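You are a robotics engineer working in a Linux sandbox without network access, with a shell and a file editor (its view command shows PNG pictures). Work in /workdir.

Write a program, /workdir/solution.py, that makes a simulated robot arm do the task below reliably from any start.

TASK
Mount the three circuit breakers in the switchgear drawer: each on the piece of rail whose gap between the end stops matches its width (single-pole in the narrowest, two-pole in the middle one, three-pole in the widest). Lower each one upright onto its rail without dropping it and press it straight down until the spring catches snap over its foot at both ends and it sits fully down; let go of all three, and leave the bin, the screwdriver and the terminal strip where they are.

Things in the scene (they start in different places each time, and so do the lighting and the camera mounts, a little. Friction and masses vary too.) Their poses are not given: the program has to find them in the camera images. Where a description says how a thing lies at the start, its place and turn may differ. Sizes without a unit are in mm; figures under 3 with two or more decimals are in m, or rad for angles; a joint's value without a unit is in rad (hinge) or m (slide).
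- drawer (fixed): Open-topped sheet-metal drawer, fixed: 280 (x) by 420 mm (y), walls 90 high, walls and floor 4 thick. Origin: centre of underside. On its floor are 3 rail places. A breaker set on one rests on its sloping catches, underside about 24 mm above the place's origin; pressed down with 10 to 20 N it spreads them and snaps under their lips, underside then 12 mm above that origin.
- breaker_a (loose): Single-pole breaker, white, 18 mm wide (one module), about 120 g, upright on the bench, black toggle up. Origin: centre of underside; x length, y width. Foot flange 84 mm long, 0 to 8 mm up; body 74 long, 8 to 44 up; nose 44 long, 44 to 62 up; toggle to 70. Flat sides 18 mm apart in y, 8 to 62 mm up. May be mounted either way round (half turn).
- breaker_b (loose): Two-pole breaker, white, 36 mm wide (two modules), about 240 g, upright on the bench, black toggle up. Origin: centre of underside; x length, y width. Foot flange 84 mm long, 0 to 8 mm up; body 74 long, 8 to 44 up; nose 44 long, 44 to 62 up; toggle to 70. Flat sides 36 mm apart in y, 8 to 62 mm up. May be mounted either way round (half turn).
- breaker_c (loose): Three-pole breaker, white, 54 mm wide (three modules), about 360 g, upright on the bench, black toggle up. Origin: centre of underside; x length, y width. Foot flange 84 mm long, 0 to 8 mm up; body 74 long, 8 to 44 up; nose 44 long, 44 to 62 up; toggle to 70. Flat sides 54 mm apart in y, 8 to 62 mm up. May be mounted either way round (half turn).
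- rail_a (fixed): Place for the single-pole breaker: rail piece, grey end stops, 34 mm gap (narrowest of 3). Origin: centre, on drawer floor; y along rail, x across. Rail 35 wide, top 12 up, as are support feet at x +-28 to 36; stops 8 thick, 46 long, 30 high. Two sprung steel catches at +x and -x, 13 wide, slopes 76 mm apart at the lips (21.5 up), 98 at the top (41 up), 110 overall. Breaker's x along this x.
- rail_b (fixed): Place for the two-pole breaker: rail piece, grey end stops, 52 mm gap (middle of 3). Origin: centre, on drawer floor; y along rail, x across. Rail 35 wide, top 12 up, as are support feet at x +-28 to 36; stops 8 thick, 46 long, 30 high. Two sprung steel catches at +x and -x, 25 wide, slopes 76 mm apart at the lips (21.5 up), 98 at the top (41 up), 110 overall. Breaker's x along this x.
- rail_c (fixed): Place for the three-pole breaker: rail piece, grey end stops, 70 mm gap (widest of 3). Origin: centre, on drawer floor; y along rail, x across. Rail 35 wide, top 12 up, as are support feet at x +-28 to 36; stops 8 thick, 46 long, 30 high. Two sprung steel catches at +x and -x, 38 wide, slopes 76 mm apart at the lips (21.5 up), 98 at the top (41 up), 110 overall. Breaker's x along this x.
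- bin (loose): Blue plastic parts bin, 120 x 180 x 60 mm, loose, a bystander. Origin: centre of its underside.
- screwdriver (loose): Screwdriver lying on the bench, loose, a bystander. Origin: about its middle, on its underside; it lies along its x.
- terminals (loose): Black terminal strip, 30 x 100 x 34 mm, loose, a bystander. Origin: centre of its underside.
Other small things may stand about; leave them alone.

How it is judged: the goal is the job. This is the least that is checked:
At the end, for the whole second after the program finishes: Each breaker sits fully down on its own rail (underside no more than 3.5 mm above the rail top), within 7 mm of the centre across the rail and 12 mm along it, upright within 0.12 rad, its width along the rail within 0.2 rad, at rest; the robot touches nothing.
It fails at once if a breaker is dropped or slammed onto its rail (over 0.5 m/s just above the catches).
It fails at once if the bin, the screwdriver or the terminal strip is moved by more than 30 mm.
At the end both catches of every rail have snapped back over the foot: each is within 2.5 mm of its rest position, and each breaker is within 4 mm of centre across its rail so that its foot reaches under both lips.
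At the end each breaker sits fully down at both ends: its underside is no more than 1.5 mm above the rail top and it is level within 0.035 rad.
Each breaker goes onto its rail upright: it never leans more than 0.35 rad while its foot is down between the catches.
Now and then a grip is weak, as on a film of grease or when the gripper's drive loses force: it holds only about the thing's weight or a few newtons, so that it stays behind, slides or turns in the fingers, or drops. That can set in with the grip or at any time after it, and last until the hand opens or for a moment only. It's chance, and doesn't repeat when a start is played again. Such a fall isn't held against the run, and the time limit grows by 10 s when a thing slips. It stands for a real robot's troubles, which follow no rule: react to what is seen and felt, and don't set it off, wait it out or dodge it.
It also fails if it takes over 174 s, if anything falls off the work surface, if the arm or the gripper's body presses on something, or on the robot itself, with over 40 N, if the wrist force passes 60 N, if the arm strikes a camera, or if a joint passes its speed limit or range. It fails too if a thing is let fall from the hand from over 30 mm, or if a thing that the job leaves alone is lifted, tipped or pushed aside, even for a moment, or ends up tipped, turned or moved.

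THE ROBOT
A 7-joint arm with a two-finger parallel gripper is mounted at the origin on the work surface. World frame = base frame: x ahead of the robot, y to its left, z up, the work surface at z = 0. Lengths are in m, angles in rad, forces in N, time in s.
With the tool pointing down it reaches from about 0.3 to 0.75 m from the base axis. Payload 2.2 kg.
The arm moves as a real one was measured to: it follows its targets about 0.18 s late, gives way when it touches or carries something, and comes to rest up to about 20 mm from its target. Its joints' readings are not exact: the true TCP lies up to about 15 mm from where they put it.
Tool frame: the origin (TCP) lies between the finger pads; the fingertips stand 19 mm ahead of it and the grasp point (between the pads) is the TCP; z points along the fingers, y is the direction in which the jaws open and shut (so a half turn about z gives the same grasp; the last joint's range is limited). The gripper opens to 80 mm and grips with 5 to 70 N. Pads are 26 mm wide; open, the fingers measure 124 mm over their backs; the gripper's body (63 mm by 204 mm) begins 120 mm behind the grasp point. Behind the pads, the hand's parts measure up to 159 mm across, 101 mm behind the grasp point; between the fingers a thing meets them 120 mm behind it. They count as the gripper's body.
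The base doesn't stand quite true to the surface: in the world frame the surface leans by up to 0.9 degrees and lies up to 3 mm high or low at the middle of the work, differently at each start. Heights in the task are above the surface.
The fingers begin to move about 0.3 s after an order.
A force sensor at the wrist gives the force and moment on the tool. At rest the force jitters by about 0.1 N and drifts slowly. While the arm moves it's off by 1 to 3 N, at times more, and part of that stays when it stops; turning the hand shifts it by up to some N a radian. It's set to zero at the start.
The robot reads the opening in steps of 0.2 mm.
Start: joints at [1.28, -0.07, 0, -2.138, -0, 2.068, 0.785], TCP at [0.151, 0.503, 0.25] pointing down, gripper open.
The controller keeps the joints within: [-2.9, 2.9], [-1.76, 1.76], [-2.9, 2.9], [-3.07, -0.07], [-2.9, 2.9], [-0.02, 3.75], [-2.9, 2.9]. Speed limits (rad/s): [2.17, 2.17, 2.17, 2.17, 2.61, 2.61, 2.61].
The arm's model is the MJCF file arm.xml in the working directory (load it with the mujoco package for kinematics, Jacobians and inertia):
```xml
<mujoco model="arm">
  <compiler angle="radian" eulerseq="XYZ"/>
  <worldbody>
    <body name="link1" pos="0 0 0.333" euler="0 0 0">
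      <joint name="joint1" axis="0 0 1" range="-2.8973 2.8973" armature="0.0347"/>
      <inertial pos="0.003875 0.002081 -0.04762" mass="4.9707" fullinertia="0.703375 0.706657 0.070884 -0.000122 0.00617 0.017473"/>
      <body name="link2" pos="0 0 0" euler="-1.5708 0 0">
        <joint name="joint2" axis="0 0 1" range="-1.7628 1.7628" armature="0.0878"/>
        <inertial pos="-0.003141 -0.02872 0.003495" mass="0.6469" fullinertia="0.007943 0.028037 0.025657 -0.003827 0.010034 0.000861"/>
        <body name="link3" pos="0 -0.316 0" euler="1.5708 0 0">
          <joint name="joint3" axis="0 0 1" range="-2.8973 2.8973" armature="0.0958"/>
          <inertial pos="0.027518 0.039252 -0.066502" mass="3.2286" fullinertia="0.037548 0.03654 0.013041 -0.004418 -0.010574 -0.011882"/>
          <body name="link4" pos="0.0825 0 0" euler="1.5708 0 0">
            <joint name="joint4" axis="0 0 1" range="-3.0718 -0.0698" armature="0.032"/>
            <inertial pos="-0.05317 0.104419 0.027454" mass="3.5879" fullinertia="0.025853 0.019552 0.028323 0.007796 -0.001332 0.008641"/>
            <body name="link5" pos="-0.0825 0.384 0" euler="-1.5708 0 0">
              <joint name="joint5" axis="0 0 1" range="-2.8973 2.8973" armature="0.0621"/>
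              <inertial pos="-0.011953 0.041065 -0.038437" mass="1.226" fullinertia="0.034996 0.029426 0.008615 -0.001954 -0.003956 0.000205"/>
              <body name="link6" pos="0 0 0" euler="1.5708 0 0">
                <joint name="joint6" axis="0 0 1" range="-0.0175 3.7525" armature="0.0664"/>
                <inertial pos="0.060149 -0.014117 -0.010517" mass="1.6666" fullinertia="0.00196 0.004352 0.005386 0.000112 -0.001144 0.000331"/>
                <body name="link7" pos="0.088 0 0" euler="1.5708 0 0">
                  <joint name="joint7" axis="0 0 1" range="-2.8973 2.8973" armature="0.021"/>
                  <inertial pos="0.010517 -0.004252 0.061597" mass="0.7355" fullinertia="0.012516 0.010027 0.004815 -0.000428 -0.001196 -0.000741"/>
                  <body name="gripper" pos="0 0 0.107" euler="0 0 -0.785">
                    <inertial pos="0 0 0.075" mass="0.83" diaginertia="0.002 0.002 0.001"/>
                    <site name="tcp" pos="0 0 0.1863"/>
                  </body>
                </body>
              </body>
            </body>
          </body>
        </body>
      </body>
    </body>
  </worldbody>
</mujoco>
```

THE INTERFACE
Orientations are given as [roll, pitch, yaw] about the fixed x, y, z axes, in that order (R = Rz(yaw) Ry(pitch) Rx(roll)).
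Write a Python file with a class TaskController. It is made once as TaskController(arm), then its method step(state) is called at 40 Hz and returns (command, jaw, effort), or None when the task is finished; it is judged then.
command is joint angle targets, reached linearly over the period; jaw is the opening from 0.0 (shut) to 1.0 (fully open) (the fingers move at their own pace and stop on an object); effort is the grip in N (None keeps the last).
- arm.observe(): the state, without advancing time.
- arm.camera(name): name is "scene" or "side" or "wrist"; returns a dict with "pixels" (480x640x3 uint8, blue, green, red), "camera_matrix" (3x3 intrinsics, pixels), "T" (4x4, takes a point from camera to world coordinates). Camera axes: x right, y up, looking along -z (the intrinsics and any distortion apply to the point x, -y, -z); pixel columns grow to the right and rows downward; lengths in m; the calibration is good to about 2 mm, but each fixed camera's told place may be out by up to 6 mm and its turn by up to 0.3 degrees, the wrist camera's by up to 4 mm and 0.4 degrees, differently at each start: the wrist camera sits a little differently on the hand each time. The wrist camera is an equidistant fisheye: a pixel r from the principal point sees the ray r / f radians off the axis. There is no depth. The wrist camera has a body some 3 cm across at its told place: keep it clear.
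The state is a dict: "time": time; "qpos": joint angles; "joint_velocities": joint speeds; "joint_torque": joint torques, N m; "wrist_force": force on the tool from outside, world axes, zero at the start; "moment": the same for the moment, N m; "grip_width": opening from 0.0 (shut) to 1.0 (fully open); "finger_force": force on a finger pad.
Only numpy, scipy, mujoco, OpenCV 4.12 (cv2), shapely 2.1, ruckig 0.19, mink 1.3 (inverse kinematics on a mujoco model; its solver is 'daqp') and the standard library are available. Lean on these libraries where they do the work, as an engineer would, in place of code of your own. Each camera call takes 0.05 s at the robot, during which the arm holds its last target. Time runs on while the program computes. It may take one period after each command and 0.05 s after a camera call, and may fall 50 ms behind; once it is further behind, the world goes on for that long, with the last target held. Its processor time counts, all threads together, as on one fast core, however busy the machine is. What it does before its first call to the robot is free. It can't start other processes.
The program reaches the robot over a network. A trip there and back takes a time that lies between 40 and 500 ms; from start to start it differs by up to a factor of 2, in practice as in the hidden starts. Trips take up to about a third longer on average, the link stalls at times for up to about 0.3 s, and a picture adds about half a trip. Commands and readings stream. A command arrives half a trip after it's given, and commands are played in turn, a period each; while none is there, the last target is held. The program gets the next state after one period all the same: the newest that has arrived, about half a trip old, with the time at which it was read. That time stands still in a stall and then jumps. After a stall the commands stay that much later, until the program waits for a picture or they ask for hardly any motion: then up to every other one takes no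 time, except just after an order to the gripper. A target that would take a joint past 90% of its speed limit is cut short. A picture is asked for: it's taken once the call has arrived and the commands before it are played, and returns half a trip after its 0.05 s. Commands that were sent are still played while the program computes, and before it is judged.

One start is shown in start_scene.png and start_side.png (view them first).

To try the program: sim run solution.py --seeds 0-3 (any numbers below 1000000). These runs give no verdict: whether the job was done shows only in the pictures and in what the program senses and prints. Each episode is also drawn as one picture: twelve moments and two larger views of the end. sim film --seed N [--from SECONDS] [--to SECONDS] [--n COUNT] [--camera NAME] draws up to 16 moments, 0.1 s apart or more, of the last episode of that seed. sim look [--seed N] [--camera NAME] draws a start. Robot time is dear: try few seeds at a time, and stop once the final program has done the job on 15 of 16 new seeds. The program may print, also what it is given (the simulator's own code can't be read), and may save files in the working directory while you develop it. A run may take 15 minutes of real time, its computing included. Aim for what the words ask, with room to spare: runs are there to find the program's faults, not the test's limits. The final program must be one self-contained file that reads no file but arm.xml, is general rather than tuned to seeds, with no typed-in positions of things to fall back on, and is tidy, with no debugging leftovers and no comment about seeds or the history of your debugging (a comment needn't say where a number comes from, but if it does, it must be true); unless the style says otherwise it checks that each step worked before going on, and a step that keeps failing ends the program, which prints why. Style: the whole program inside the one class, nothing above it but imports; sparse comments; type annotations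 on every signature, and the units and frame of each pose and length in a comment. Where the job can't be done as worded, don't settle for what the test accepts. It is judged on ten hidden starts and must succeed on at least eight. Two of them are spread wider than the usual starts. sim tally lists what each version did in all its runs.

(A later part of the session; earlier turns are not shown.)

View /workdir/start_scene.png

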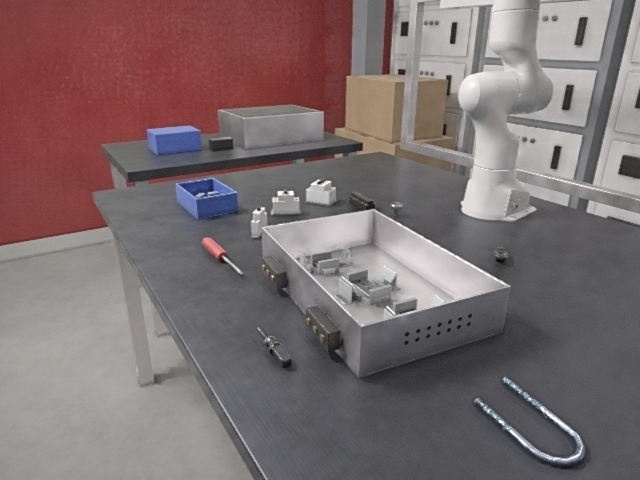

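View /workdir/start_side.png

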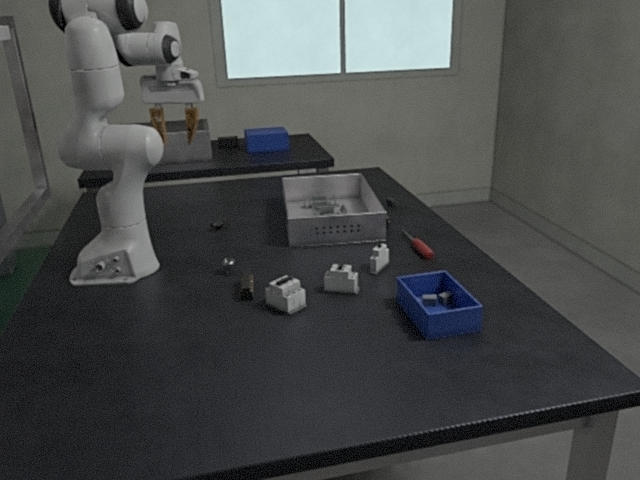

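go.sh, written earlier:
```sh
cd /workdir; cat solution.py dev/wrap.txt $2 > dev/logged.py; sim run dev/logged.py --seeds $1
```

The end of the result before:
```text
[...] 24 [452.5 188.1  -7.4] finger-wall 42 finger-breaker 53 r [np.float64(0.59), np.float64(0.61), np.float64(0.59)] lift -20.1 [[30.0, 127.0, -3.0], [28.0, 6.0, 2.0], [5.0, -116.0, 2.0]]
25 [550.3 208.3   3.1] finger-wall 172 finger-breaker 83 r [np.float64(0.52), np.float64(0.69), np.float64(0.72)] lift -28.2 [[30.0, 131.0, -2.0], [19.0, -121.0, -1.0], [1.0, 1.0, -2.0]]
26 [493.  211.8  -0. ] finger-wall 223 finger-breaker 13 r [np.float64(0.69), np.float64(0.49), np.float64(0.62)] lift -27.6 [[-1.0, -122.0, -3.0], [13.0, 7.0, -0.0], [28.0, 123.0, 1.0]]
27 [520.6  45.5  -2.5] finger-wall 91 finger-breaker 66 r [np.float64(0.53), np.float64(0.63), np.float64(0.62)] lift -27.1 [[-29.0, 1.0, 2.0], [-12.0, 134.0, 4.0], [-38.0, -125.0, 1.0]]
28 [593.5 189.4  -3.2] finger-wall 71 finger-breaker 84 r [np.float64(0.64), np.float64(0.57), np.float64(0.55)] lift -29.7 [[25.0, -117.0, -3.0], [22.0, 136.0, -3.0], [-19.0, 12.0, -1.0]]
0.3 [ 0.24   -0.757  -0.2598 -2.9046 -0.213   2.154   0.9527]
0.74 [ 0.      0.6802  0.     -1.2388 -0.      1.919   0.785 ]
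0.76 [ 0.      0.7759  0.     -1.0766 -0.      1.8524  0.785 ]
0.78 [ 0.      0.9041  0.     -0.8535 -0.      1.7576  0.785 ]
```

```bash
cd /workdir && cat -n solution.py | sed -n 1,470p
```

```bash
cd /workdir && cat -n solution.py | sed -n 471,940p
```

```bash
cd /workdir && ls dev data; cat dev/go.sh; cat dev/drop.txt; cat dev/u.py; sim tally
```

```text
     1	from collections import deque
     2	from collections.abc import Callable, Generator
     3	from itertools import permutations, product
     4	from types import SimpleNamespace
     5	
     6	import cv2
     7	import mink
     8	import mujoco
     9	import numpy as np
    10	import ruckig
    11	from scipy.interpolate import CubicSpline
    12	from scipy.spatial.transform import Rotation
    13	
    14	
    15	class TaskController:
    16	    """Finds the rails and the breakers with the wrist camera and snaps each breaker onto its rail.
    17	
    18	    Lengths are in m and angles in rad. A pose is a 4x4 matrix from a thing's own frame to the world (as the
    19	    joint readings give it) unless a comment names another frame. Kinds 0, 1, 2 are the one-, two- and
    20	    three-pole sizes. A match is the share of a model's edges found in a picture. Steps that take time are
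    21	    generators, which yield once per control period.
    22	    """
    23	
    24	    class Failure(Exception):
    25	        pass
    26	
    27	    PERIOD = 0.025  # s
    28	    NAMES = ("single-pole", "two-pole", "three-pole")
    29	    WIDTHS = (0.018, 0.036, 0.054)  # m, breaker y
    30	    MASSES = (0.12, 0.24, 0.36)  # kg
    31	    CATCH_WIDTHS = (0.013, 0.025, 0.038)  # m, rail y
    32	    FULL_OPENING = 0.08  # m
    33	    FINGER_ROOM = 0.022  # m, opening beyond a breaker's width
    34	    NOSE_LENGTH = 0.044  # m, breaker x
    35	    BODY_LENGTH = 0.074  # m, breaker x
    36	    FINGERTIP = 0.019  # m, beyond the TCP
    37	    JOINT_SPEED = 1.3  # rad/s
    38	    GRIP_FORCE = 60.0  # N
    39	    FULL_PUSH = 22.0  # N, felt at the wrist: more than the catches need
    40	    MOST_PUSH = 38.0  # N, asked of the arm
    41	    GRASP_HEIGHT = 0.047  # m, TCP above a breaker's underside
    42	    FLOOR_HEIGHT = 0.004  # m, drawer floor above the bench
    43	    SEAT_HEIGHT = 0.012  # m, underside of a mounted breaker above its rail's origin
    44	    HOVER_HEIGHT = 0.135  # m, TCP above the bench: the fingertips clear everything
    45	    CARRY_HEIGHT = 0.17  # m, TCP above the bench: a held breaker clears the drawer's walls
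    46	    DOWN = np.diag([1.0, -1.0, -1.0, 1.0])  # tool pointing down, in the frame of an upright thing
    47	
    48	    # Uncertainty of a guessed pose along and about its own axes (m, rad), and the least match to trust.
    49	    RESTING = (0.008, 0.008, 0.006, 0.004, 0.004, 0.08)
    50	    LOOSE = (0.008, 0.008, 0.008, 0.04, 0.06, 0.05)
    51	    GRIPPED = (0.006, 0.004, 0.008, 0.004, 0.03, 0.02)
    52	    FAIR_MATCH, GOOD_MATCH, SIDE_MATCH = 0.33, 0.42, 0.47  # from afar, from close by, for a lying breaker
    53	
    54	    # The arm's servo, fitted to recorded motion: springs and dampers at the joints and at the flange.
    55	    JOINT_STIFFNESS = np.array([40, 30, 50, 25, 35, 25, 10.0])  # N m / rad
    56	    JOINT_DAMPING = np.array([4, 6, 5, 5, 3, 2, 1.0])  # N m s / rad
    57	    FLANGE_STIFFNESS = np.repeat([400, 15.0], 3)  # N / m, N m / rad
    58	    FLANGE_DAMPING = np.repeat([37, 2.0], 3)  # N s / m, N m s / rad
    59	    JOINT_FRICTION = np.array([0.81, 1.25, 0.75, 1.07, 0.85, 0.59, 0.51])  # N m
    60	    TORQUE_BIAS = np.array([-0.65, -0.75, -0.1, 1.25, 0.05, 0.09, -0.02])  # N m
    61	    GRAVITY_SHORTFALL = np.array([0, 0.033, 0, 0, 0, 0, 0])  # share of each joint's gravity torque
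    62	
    63	    def __init__(self, arm: object) -> None:
    64	        cv2.setNumThreads(1)
    65	        self.arm = arm
    66	        self.model = mujoco.MjModel.from_xml_path("arm.xml")
    67	        self.data = mujoco.MjData(self.model)
    68	        self.configuration = mink.Configuration(self.model)
    69	        self.tool_task = mink.FrameTask("tcp", "site", position_cost=1.0, orientation_cost=0.3)
    70	        self.elbow_task = mink.PostureTask(self.model, cost=[0, 0, 0.003, 0, 0, 0, 0], gain=0.1)
    71	        self.elbow_task.set_target(np.zeros(7))
    72	        self.limits = [mink.ConfigurationLimit(self.model, min_distance_from_limits=0.08)]
    73	        self.breaker_models = [self.breaker_model(kind) for kind in range(3)]
    74	        self.rail_models = [self.rail_model(kind) for kind in range(3)]
    75	        self.drawer_model = self.rim_model()
    76	
    77	        self.state: dict = {}
    78	        self.joints = np.zeros(7)  # rad, where the arm is meant to be
    79	        self.command = np.zeros(7)  # rad, the target that puts it there
    80	        self.heading = np.zeros(7)  # each joint's last direction of travel, -1 to 1
    81	        self.lift = 0.0  # N, upward force that the TCP is to exert
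    82	        self.opening = self.FULL_OPENING  # m
    83	        self.mount = np.eye(4)  # camera pose in the tool frame
    84	        self.drawer = np.eye(4)
    85	        self.rails: tuple[np.ndarray, ...] = ()
    86	        self.mounted: set[int] = set()
    87	        self.sightings: dict[int, np.ndarray] = {}  # breakers that wait their turn
    88	        self.bench = np.eye(4)  # a pose on the bench near the breakers
    89	        self.bench_view: SimpleNamespace | None = None
    90	        self.spare: np.ndarray | None = None  # a free spot on the bench
    91	        self.finger_centre = 0.0  # m, tool y at which the camera puts the middle between the fingers
    92	        self.mistaken: list[tuple[int, np.ndarray]] = []  # sightings that a closer look ruled out
    93	        self.finger_forces: deque[float] = deque(maxlen=8)  # N, the latest readings
    94	        self.job = self.run()
    95	
    96	    def step(self, state: dict) -> tuple[np.ndarray, float, float] | None:
    97	        self.state = state
    98	        self.finger_forces.append(state["finger_force"])
    99	        try:
   100	            next(self.job)
   101	        except StopIteration:
   102	            return None
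   103	        except self.Failure as failure:
   104	            print(f"Stopped: {failure}")
   105	            return None
   106	        return self.command, min(self.opening / self.FULL_OPENING, 1.0), self.GRIP_FORCE
   107	
   108	    def report(self, text: str) -> None:
   109	        print(f"{self.state['time']:6.1f} s  {text}")
   110	
   111	    # ---- The job
   112	
   113	    def run(self) -> Generator:
   114	        self.joints = np.array(self.state["qpos"])
   115	        self.mount = np.linalg.inv(self.tool_pose(self.joints)) @ self.arm.camera("wrist")["T"]
   116	        yield from self.find_drawer()
   117	        yield from self.find_rails()
   118	        while len(self.mounted) < 3:
   119	            if not self.sightings:
   120	                yield from self.find_breakers(set(range(3)) - self.mounted, fallen=False)
   121	            kind = min(self.sightings, key=lambda k: np.linalg.norm(self.sightings[k][:2, 3] - self.drawer[:2, 3]))
   122	            losses = 0
   123	            while not (yield from self.mount_breaker(kind, self.sightings.pop(kind), fallen=losses > 0)):
   124	                losses += 1
   125	                if losses > 4:
   126	                    raise self.Failure(f"the {self.NAMES[kind]} keeps getting lost")
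   127	                yield from self.find_breakers({kind}, fallen=True)
   128	            self.mounted.add(kind)
   129	        self.report("all three breakers are mounted")
   130	
   131	    def survey(self, bearing: float, radius: float) -> Generator:
   132	        """Look down from high above the point at a bearing (rad) and radius (m) from the base."""
   133	        self.opening = self.FULL_OPENING
   134	        yield from self.move(self.pose(rpy=(0, 0, bearing)) @ self.pose((radius, 0, 0.4), (0, -0.1, 0)) @ self.DOWN)
   135	        return (yield from self.look())
   136	
   137	    def survey_points(self, side: int) -> list[tuple[float, float]]:
   138	        """Bearings (rad) and radii (m) that cover the arm's reach, starting to its left (1) or right (-1)."""
   139	        ahead = [(sign * side * 0.4, radius) for radius in (0.47, 0.34, 0.6) for sign in (1, -1)]
   140	        return ahead + [(side * 1.1, 0.47), (-side * 1.1, 0.47)]
   141	
   142	    def find_drawer(self) -> Generator:
   143	        options = [(self.drawer_model, self.pose(rpy=(0, 0, yaw))) for yaw in np.radians(np.arange(-90, 90, 2))]
   144	        for point in self.survey_points(1):
   145	            view = yield from self.survey(*point)
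   146	            _, guess = self.search(view, options, view.camera[:2, 3], (0.3, 0.3), 0.004, 1)[0]
   147	            if self.fit_drawer(view, guess):
   148	                return
   149	        raise self.Failure("the drawer is nowhere to be seen")
   150	
   151	    def fit_drawer(self, view: SimpleNamespace, guess: np.ndarray) -> bool:
   152	        score, drawer = self.fit(view, self.drawer_model, guess, (0.02,) * 5 + (0.05,), (10, 8, 6, 4, 3, 2, 2))
   153	        if score > 0.4:
   154	            self.drawer = self.bench = drawer
   155	        return score > 0.4
   156	
   157	    def find_rails(self) -> Generator:
   158	        for shift in (-0.04, -0.08):
   159	            yield from self.move(self.drawer @ self.pose((shift, 0, 0.29)) @ self.DOWN)
   160	            view = yield from self.look()
   161	            self.fit_drawer(view, self.drawer)
   162	            floor = self.drawer @ self.pose((0, 0, self.FLOOR_HEIGHT))
   163	            options = [(model, self.level(floor, turn)) for model in self.rail_models
   164	                       for turn in np.linspace(-0.2, 0.2, 5)]
   165	            places = []
   166	            for _, place in self.search(view, options, floor[:2, 3], (0.14, 0.19), 0.0015, 5):
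   167	                inside = (abs(self.difference(place, floor)[:2]) < (0.085, 0.175)).all()
   168	                if inside and all(abs(self.difference(place, other)[1]) > 0.075 for other in places):
   169	                    places.append(self.leaning(place))
   170	            fits = []
   171	            for place in sorted(places[:3], key=lambda pose: -pose[1, 3]):
   172	                fits.append((yield from self.measure_rail(place)))
   173	            if len(fits) == 3:
   174	                order = max(permutations(range(3)), key=lambda at: sum(fits[at[k]][k][0] for k in range(3)))
   175	                scores, self.rails = zip(*(fits[order[kind]][kind] for kind in range(3)))
   176	                self.report(f"rails matched {np.round(scores, 2)}")
   177	                if min(scores) > self.FAIR_MATCH:
   178	                    return
   179	        raise self.Failure("the three rails can't be made out")
   180	
   181	    def measure_rail(self, place: np.ndarray) -> Generator:
   182	        """Returns (match, pose) for each kind of rail at this place. The pose is measured with the
   183	        hand about where it will hold the breaker, so that the errors of the joint readings cancel."""
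   184	        yield from self.move(self.above(place, self.HOVER_HEIGHT))
   185	        view = yield from self.look()
   186	        fits = [self.locate(view, model, place, 0.024) for model in self.rail_models]
   187	        kind = int(np.argmax([score for score, _ in fits]))
   188	        score, rail = fits[kind]
   189	        yield from self.move(self.above(rail, 0.085))
   190	        view = yield from self.look()
   191	        low_score, low_rail = self.locate(view, self.rail_models[kind], rail, 0.006)
   192	        if low_score > 0.7 * score:
   193	            rail = low_rail
   194	        # Its distance follows only loosely from its size, so it is averaged with the floor's.
   195	        ray = rail[:3, 3] - view.camera[:3, 3]
   196	        above_floor = self.difference(rail, self.drawer)[2] - self.FLOOR_HEIGHT
   197	        fits[kind] = score, self.pose(-0.5 * above_floor * ray / ray[2]) @ rail
   198	        yield from self.move(self.above(rail, self.HOVER_HEIGHT))
   199	        return fits
   200	
   201	    def find_breakers(self, kinds: set[int], fallen: bool) -> Generator:
   202	        """Survey until at least one of these kinds is sighted; a fallen one may be on a rail or on its side."""
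   203	        for point in self.survey_points(-1):
   204	            view = yield from self.survey(*point)
   205	            self.bench_view = self.bench_view or view
   206	            # Widest first, since a narrow breaker looks like part of a wide one.
   207	            for kind in sorted(kinds, reverse=True):
   208	                stances = [np.eye(4), self.pose((0, 0, 0.024)), self.on_side(kind)] if fallen else [np.eye(4)]
   209	                matches = [match for stance in stances for match in self.spot(view, kind, self.drawer @ stance)]
   210	                if matches:
   211	                    self.sightings[kind] = self.best(matches)[1]
   212	            if kinds & set(self.sightings):
   213	                return
   214	        raise self.Failure(f"the {self.NAMES[min(kinds)]} is nowhere to be seen")
   215	
   216	    def spot(self, view: SimpleNamespace, kind: int, stance: np.ndarray) -> list[tuple[float, np.ndarray]]:
   217	        """Credible (match, pose) for a breaker that rests as stance does, away from the known ones."""
   218	        model, lying = self.breaker_models[kind], self.lying(stance)
   219	        options = [(model, self.level(stance, step * np.pi / 24)) for step in range(48 if lying else 24)]
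   220	        known = [*self.sightings.values(), *(self.rails[other] for other in self.mounted),
   221	                 *(pose for other, pose in self.mistaken if other == kind and self.lying(pose) == lying)]
   222	        fits = []
   223	        for _, pose in self.search(view, options, 1.08 * view.camera[:2, 3], (0.26, 0.3), 0.002, 4):
   224	            in_sight = self.sample(view.clear, self.project(view, self.apply(pose, model.points))[None]).mean()
   225	            new = all(np.linalg.norm(pose[:2, 3] - other[:2, 3]) > 0.04 for other in known)
   226	            if in_sight > 0.7 and new and self.shading_fits(view, kind, pose):
   227	                fits.append(self.fit(view, model, self.leaning(pose), self.RESTING))
   228	                if len(fits) == 8:
   229	                    break
   230	        return [fit for fit in fits if fit[0] > (self.SIDE_MATCH if lying else self.FAIR_MATCH)]
   231	
   232	    def shading_fits(self, view: SimpleNamespace, kind: int, breaker: np.ndarray) -> bool:
   233	        """Edges can match by chance: a lying breaker must also show a blank side, and each pole of an
   234	        upright one a white nose on both sides of a dark toggle."""
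   235	        half = self.WIDTHS[kind] / 2
   236	        if self.lying(breaker):
   237	            face = np.array([[(x, half, z) for x in np.linspace(-0.028, 0.028, 15)] for z in np.linspace(0.016, 0.037, 7)])
   238	            slope = np.linalg.norm(self.sample(view.gradient, self.project(view, self.apply(breaker, face))), axis=2)
   239	            return np.mean(slope < 3) > 0.85
< truncated lines 240-253 >
...re it was expected")
   254	                self.mistaken = self.mistaken + [(kind, guess)] if attempt == 0 else []
   255	                return False
   256	            off = self.difference(self.facing(breaker, seat[:3, 0]), seat)
   257	            if pressed and (abs(off) < (0.004, 0.01, 0.005, 0.05, 0.035, 0.15)).all():
   258	                self.report(f"the {name} is seated, {np.round(1000 * off[:3], 1)} mm from its place")
   259	                return True
   260	            on_rail = (abs(off) < (0.008, 0.01, 0.02, 0.15, 0.25, 0.15)).all()
   261	            # One that has fallen, or can't be got hold of, may have too little room at its sides.
   262	            hemmed_in = not on_rail and (fallen or attempt > 2)
   263	            if hemmed_in and self.spare is None:
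   264	                self.spare = self.free_spot(self.bench_view)
   265	            if not hemmed_in or (not self.lying(breaker) and self.close(breaker, self.spare, 0.03)):
   266	                guess, pressed = yield from self.install(kind, breaker, seat, on_rail)
   267	            elif self.close(breaker, self.turning_place(kind), 0.03, 0.4):
   268	                guess = yield from self.stand_up(kind, breaker)
   269	            else:
   270	                guess = yield from self.retrieve(kind, breaker)
   271	            if guess is None:
   272	                self.report(f"the {name} fell from the fingers")
   273	                self.mistaken = []
   274	                return False
   275	        raise self.Failure(f"the {name} won't go onto its rail")
   276	
   277	    def inspect(self, kind: int, guess: np.ndarray) -> Generator:
   278	        """Look at a breaker from above. Returns its pose, or None if it isn't there."""
   279	        guess = self.leaning(guess)
   280	        if self.lying(guess):
   281	            tool = guess @ self.nose_hold(kind, guess)
   282	        else:
   283	            guess = self.facing(guess, guess[:3, 3])
   284	            tool = self.above(guess, 0.0)
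   285	        self.opening = self.FULL_OPENING
   286	        yield from self.move(self.at_height(tool, self.HOVER_HEIGHT))
   287	        view = yield from self.look()
   288	        return self.identify(view, kind, guess)
   289	
   290	    def identify(self, view: SimpleNamespace, kind: int, guess: np.ndarray) -> np.ndarray | None:
   291	        """Pose of the breaker near the guess, which may sit higher or askew; None if it isn't of this kind."""
   292	        model = self.breaker_models[kind]
   293	        top = (0, self.WIDTHS[kind] / 2, 0.03) if self.lying(guess) else (0, 0, 0.056)
   294	        turns = [np.zeros(3), *(angle * axis for axis in np.eye(3) for angle in (-0.14, 0.14))]
   295	        pivots = [self.pose(top, turn) @ self.pose(np.negative(top)) for turn in turns]
   296	        found = [self.locate(view, model, self.pose((0, 0, rise)) @ guess, 0.024)[1] for rise in (0, 0.014)]
   297	        score, breaker = self.best([self.fit(view, model, pose @ pivot, self.LOOSE) for pose in found for pivot in pivots])
   298	        for wider in set() if self.lying(guess) else set(range(kind + 1, 3)) - self.mounted:
   299	            rival_score, rival = self.locate(view, self.breaker_models[wider], guess, 0.03)
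   300	            if rival_score > self.GOOD_MATCH and self.shading_fits(view, wider, rival):
   301	                return None
   302	        return breaker if score > self.GOOD_MATCH else None
   303	
   304	    def install(self, kind: int, breaker: np.ndarray, seat: np.ndarray, on_rail: bool) -> Generator:
   305	        """Take a breaker by its sides and press it into its seat. Returns where it should now be (None
   306	        if it fell) and whether it took the full push."""
   307	        width, pressed = self.WIDTHS[kind], False
   308	        held = yield from self.grasp(kind, breaker, self.above(np.eye(4), self.GRASP_HEIGHT), width, self.FINGER_ROOM)
   309	        if held is not None and not on_rail:
   310	            self.bench = self.leaning(breaker)
   311	            held = yield from self.carry(kind, held)
   312	            if held is None and not self.holding(width):
   313	                breaker = None
   314	        if held is not None:
   315	            breaker, pressed = seat, (yield from self.press(kind, seat @ np.linalg.inv(held)))
   316	        # Fingers that have slid down may be between the end stops, with little room to open.
   317	        yield from self.release(width, self.FINGER_ROOM if pressed or held is None else 0.006)
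   318	        return breaker, pressed
   319	
   320	    def grasp(self, kind: int, breaker: np.ndarray, hold: np.ndarray, width: float, room: float) -> Generator:
   321	        """Grip a breaker where it has this width (m), with the tool at the pose hold in its frame.
   322	        Returns its pose in the tool frame, or None."""
   323	        self.opening = width + room
   324	        hold = hold @ self.pose((0, -self.finger_centre, 0))
   325	        # The hold on a lying breaker reaches into the bench: the fingertips stop on it.
   326	        blocked = 0.01 if self.lying(breaker) else 0.0
   327	        error = np.zeros(6)
   328	        for back, speed in ((0.07, 0.35), (0.0, 0.15), (0.0, 0.1)):
   329	            goal = self.displaced(self.leaning(breaker) @ hold @ self.pose((0, 0, -back)), -error)
   330	            yield from self.move(goal, speed)
   331	            view = yield from self.look()
   332	            model = self.breaker_models[kind]
   333	            starts = (breaker, self.locate(view, model, breaker, 0.012)[1])
   334	            score, seen = self.best([self.fit(view, model, start, self.LOOSE) for start in starts])
   335	            if score > self.GOOD_MATCH:
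   336	                breaker = seen
   337	            miss = view.tool[:3, 3] - (self.leaning(breaker) @ hold)[:3, 3]
   338	            if np.linalg.norm(miss[:2]) < 0.005 and -0.004 < miss[2] < 0.004 + blocked:
   339	                yield from self.relax(0.1)
   340	                if (yield from self.grip(width, room)):
   341	                    return np.linalg.inv(view.tool) @ breaker
   342	                break
   343	            error = self.difference(view.tool, goal) * (not blocked)
   344	            if np.linalg.norm(error[:3]) > 0.012:
   345	                break
   346	        self.report(f"missed the {self.NAMES[kind]}")
   347	        return None
   348	
   349	    def carry(self, kind: int, held: np.ndarray) -> Generator:
   350	        """Bring a gripped breaker to just above its catches. Returns its pose in the tool frame there,
   351	        or None if it has fallen or has had to be put back."""
   352	        name, width, rail = self.NAMES[kind], self.WIDTHS[kind], self.rails[kind]
   353	        pickup = self.tool_pose(self.joints)
   354	        yield from self.set_lift(9.81 * self.MASSES[kind], 0.1)
   355	        yield from self.move(pickup @ self.pose((0, 0, -0.018)), 0.1)
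   356	        lifted = yield from self.check_hold(kind, held)
   357	        if lifted is None or self.grip_weak() or not self.close(lifted, held, 0.008, 0.15):
   358	            self.report(f"the grip on the {name} is not holding")
   359	            if self.holding(width):
   360	                yield from self.move(pickup, 0.06)
   361	            return None
   362	        self.finger_centre = lifted[1, 3]
   363	        aloft = [self.at_height(tool, self.CARRY_HEIGHT) for tool in (pickup, self.above(rail, 0.0))]
   364	        for tool in (*aloft, rail @ self.pose((0, 0, 0.07)) @ np.linalg.inv(lifted)):
   365	            if self.holding(width):
   366	                yield from self.move(tool)
   367	        arrived = yield from self.check_hold(kind, lifted)
   368	        if arrived is not None:
   369	            yield from self.move(rail @ self.pose((0, 0, 0.046)) @ np.linalg.inv(arrived), 0.15)
   370	        elif self.holding(width):
   371	            self.report(f"the {name} has shifted too far in the fingers and goes back")
   372	            for tool in (*aloft[::-1], pickup @ self.pose((0, 0, -0.04))):
   373	                yield from self.move(tool)
   374	            yield from self.move(pickup, 0.04)
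   375	        return arrived
   376	
   377	    def check_hold(self, kind: int, held: np.ndarray) -> Generator:
   378	        """Measure the breaker's pose in the tool frame, allowing for sliding and turning. None if it is gone."""
   379	        view = yield from self.look()
   380	        return self.measure_hold(view, kind, held) if self.holding(self.WIDTHS[kind]) else None
   381	
   382	    def measure_hold(self, view: SimpleNamespace, kind: int, held: np.ndarray) -> np.ndarray | None:
   383	        """The pose in the tool frame of a breaker that was held at the pose held; None if it can't be made out."""
   384	        fits = []
   385	        for slide, turn in product((0, 0.007, 0.014, 0.021, 0.028), (0, -0.15, 0.15, -0.3, 0.3)):
   386	            start = view.tool @ self.pose((0, 0, slide), (0, turn, 0)) @ held
   387	            score, breaker = self.fit(view, self.breaker_models[kind], start, self.GRIPPED, (10, 6, 4, 2))
   388	            # A turn or a slide shows only faintly from this side, so it has to match clearly better.
   389	            moved = np.linalg.inv(view.tool) @ breaker
   390	            change = self.difference(moved, held)
   391	            fits.append((score - min(1.2 * abs(change[4]) + 4 * abs(change[2]), 0.13), moved))
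   392	        score, moved = self.best(fits)
   393	        return moved if score > 0.8 * self.FAIR_MATCH else None
   394	
   395	    def press(self, kind: int, seated: np.ndarray) -> Generator:
   396	        """Push the breaker home; seated is the tool pose once it is. Returns whether it took the full push."""
   397	        rest = self.state["wrist_force"][2]
   398	
   399	        def slipping() -> bool:
   400	            too_low = self.difference(self.tool_pose(self.state["qpos"]), seated)[2] > 0.009
   401	            return too_low or self.grip_weak() or not self.holding(self.WIDTHS[kind])
   402	
   403	        yield from self.move(seated, 0.04, slipping)
   404	        firm = 0  # periods in a row at full push; the snap itself gives a brief peak
   405	        while firm < 4 and self.lift > -self.MOST_PUSH and not slipping():
   406	            self.lift -= 12 * self.PERIOD
   407	            yield from self.wait(self.PERIOD)
   408	            firm = firm + 1 if self.state["wrist_force"][2] - rest > self.FULL_PUSH else 0
   409	        if firm < 4:
   410	            self.report(f"the grip on the {self.NAMES[kind]} gave way under the push")
   411	        yield from self.relax(0.4)
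   412	        return firm == 4
   413	
   414	    # ---- Fallen breakers: taken to a free spot of the bench and, if need be, stood up there
   415	
   416	    def free_spot(self, view: SimpleNamespace) -> np.ndarray:
   417	        """Upright pose on a bare part of the bench, x along the line from the base, y away from the drawer."""
   418	        cell = 0.005  # m
   419	        axes = [centre + np.arange(-0.4, 0.4, cell) for centre in view.camera[:2, 3]]
   420	        points = np.dstack([*np.meshgrid(*axes, indexing="ij"), np.zeros((len(axes[0]), len(axes[1])))])
   421	        points[..., 2] = -self.apply(np.linalg.inv(self.bench), points)[..., 2]
   422	        slope = np.linalg.norm(cv2.GaussianBlur(view.gradient, (0, 0), 1.5), axis=2)
   423	        bare = cv2.erode(view.clear * (slope < 2.5), np.ones((5, 5)))
   424	        room = cell * cv2.distanceTransform(self.sample(bare, self.project(view, points)), cv2.DIST_L2, 5)
   425	        from_drawer = (abs(self.apply(np.linalg.inv(self.drawer), points)[..., :2]) - (0.14, 0.21)).max(axis=2)
   426	        handy = (abs(np.linalg.norm(points, axis=2) - 0.53) < 0.13) & (from_drawer > 0.12)
   427	        merit = handy * (np.minimum(room, 0.1) - 0.01 * from_drawer)
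   428	        if merit.max() < 0.06:
   429	            raise self.Failure("there is no free spot on which to set a fallen breaker down")
   430	        spot = points.reshape(-1, 3)[merit.argmax()]
   431	        place = self.leaning(self.pose(spot, (0, 0, np.arctan2(spot[1], spot[0]))))
   432	        return place if place[:3, 1] @ (spot - self.drawer[:3, 3]) > 0 else self.facing(place, -spot)
   433	
   434	    def retrieve(self, kind: int, breaker: np.ndarray) -> Generator:
   435	        """Take a breaker to the free spot by its nose, which keeps the fingers within its outline."""
   436	        self.report(f"taking the {self.NAMES[kind]} to a free spot")
   437	        hold = self.nose_hold(kind, breaker)
   438	        place = self.turning_place(kind) if self.lying(breaker) else self.spare
   439	        return (yield from self.transfer(kind, breaker, hold, self.NOSE_LENGTH, 0.014, place))
   440	
   441	    def stand_up(self, kind: int, breaker: np.ndarray) -> Generator:
   442	        """Turn a lying breaker upright, the hand leaning away from the drawer to take it and to set it down."""
   443	        self.report(f"standing the {self.NAMES[kind]} up")
   444	        hold = self.lying_hold(kind, 0.025, 0.7)
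   445	        return (yield from self.transfer(kind, breaker, hold, self.BODY_LENGTH, 0.006, self.spare))
   446	
   447	    def transfer(self, kind: int, breaker: np.ndarray, hold: np.ndarray, width: float, room: float,
   448	                 place: np.ndarray) -> Generator:
   449	        """Grasp a breaker and set it down at the pose place. Returns where it should now be, None if it fell."""
   450	        held = yield from self.grasp(kind, breaker, hold, width, room)
   451	        if held is not None:
   452	            goal = place @ np.linalg.inv(self.leaning(self.tool_pose(self.joints) @ held)) @ self.tool_pose(self.joints)
   453	            yield from self.set_lift(9.81 * self.MASSES[kind], 0.1)
   454	            aloft = [self.at_height(tool, self.CARRY_HEIGHT) for tool in (self.tool_pose(self.joints), goal)]
   455	            near, touching = (self.pose((0, 0, height)) @ goal for height in (0.015, -0.008))
   456	            for tool, speed in ((aloft[0], 0.25), (aloft[1], 0.35), (near, 0.3), (touching, 0.04)):
   457	                if self.holding(width):
   458	                    yield from self.move(tool, speed)
   459	            yield from self.look()
   460	            yield from self.relax(0.2)
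   461	            breaker = place if self.holding(width) else None
   462	        yield from self.release(width, room)
   463	        return breaker
   464	
   465	    def on_side(self, kind: int) -> np.ndarray:
   466	        """Pose of a breaker lying on its side, y up, relative to one standing at the same spot."""
   467	        return self.pose((0, 0.035, self.WIDTHS[kind] / 2), (np.pi / 2, 0, 0))
   468	
   469	    def turning_place(self, kind: int) -> np.ndarray:
   470	        """The breaker lying at the free spot with its toggle away from the drawer."""
```

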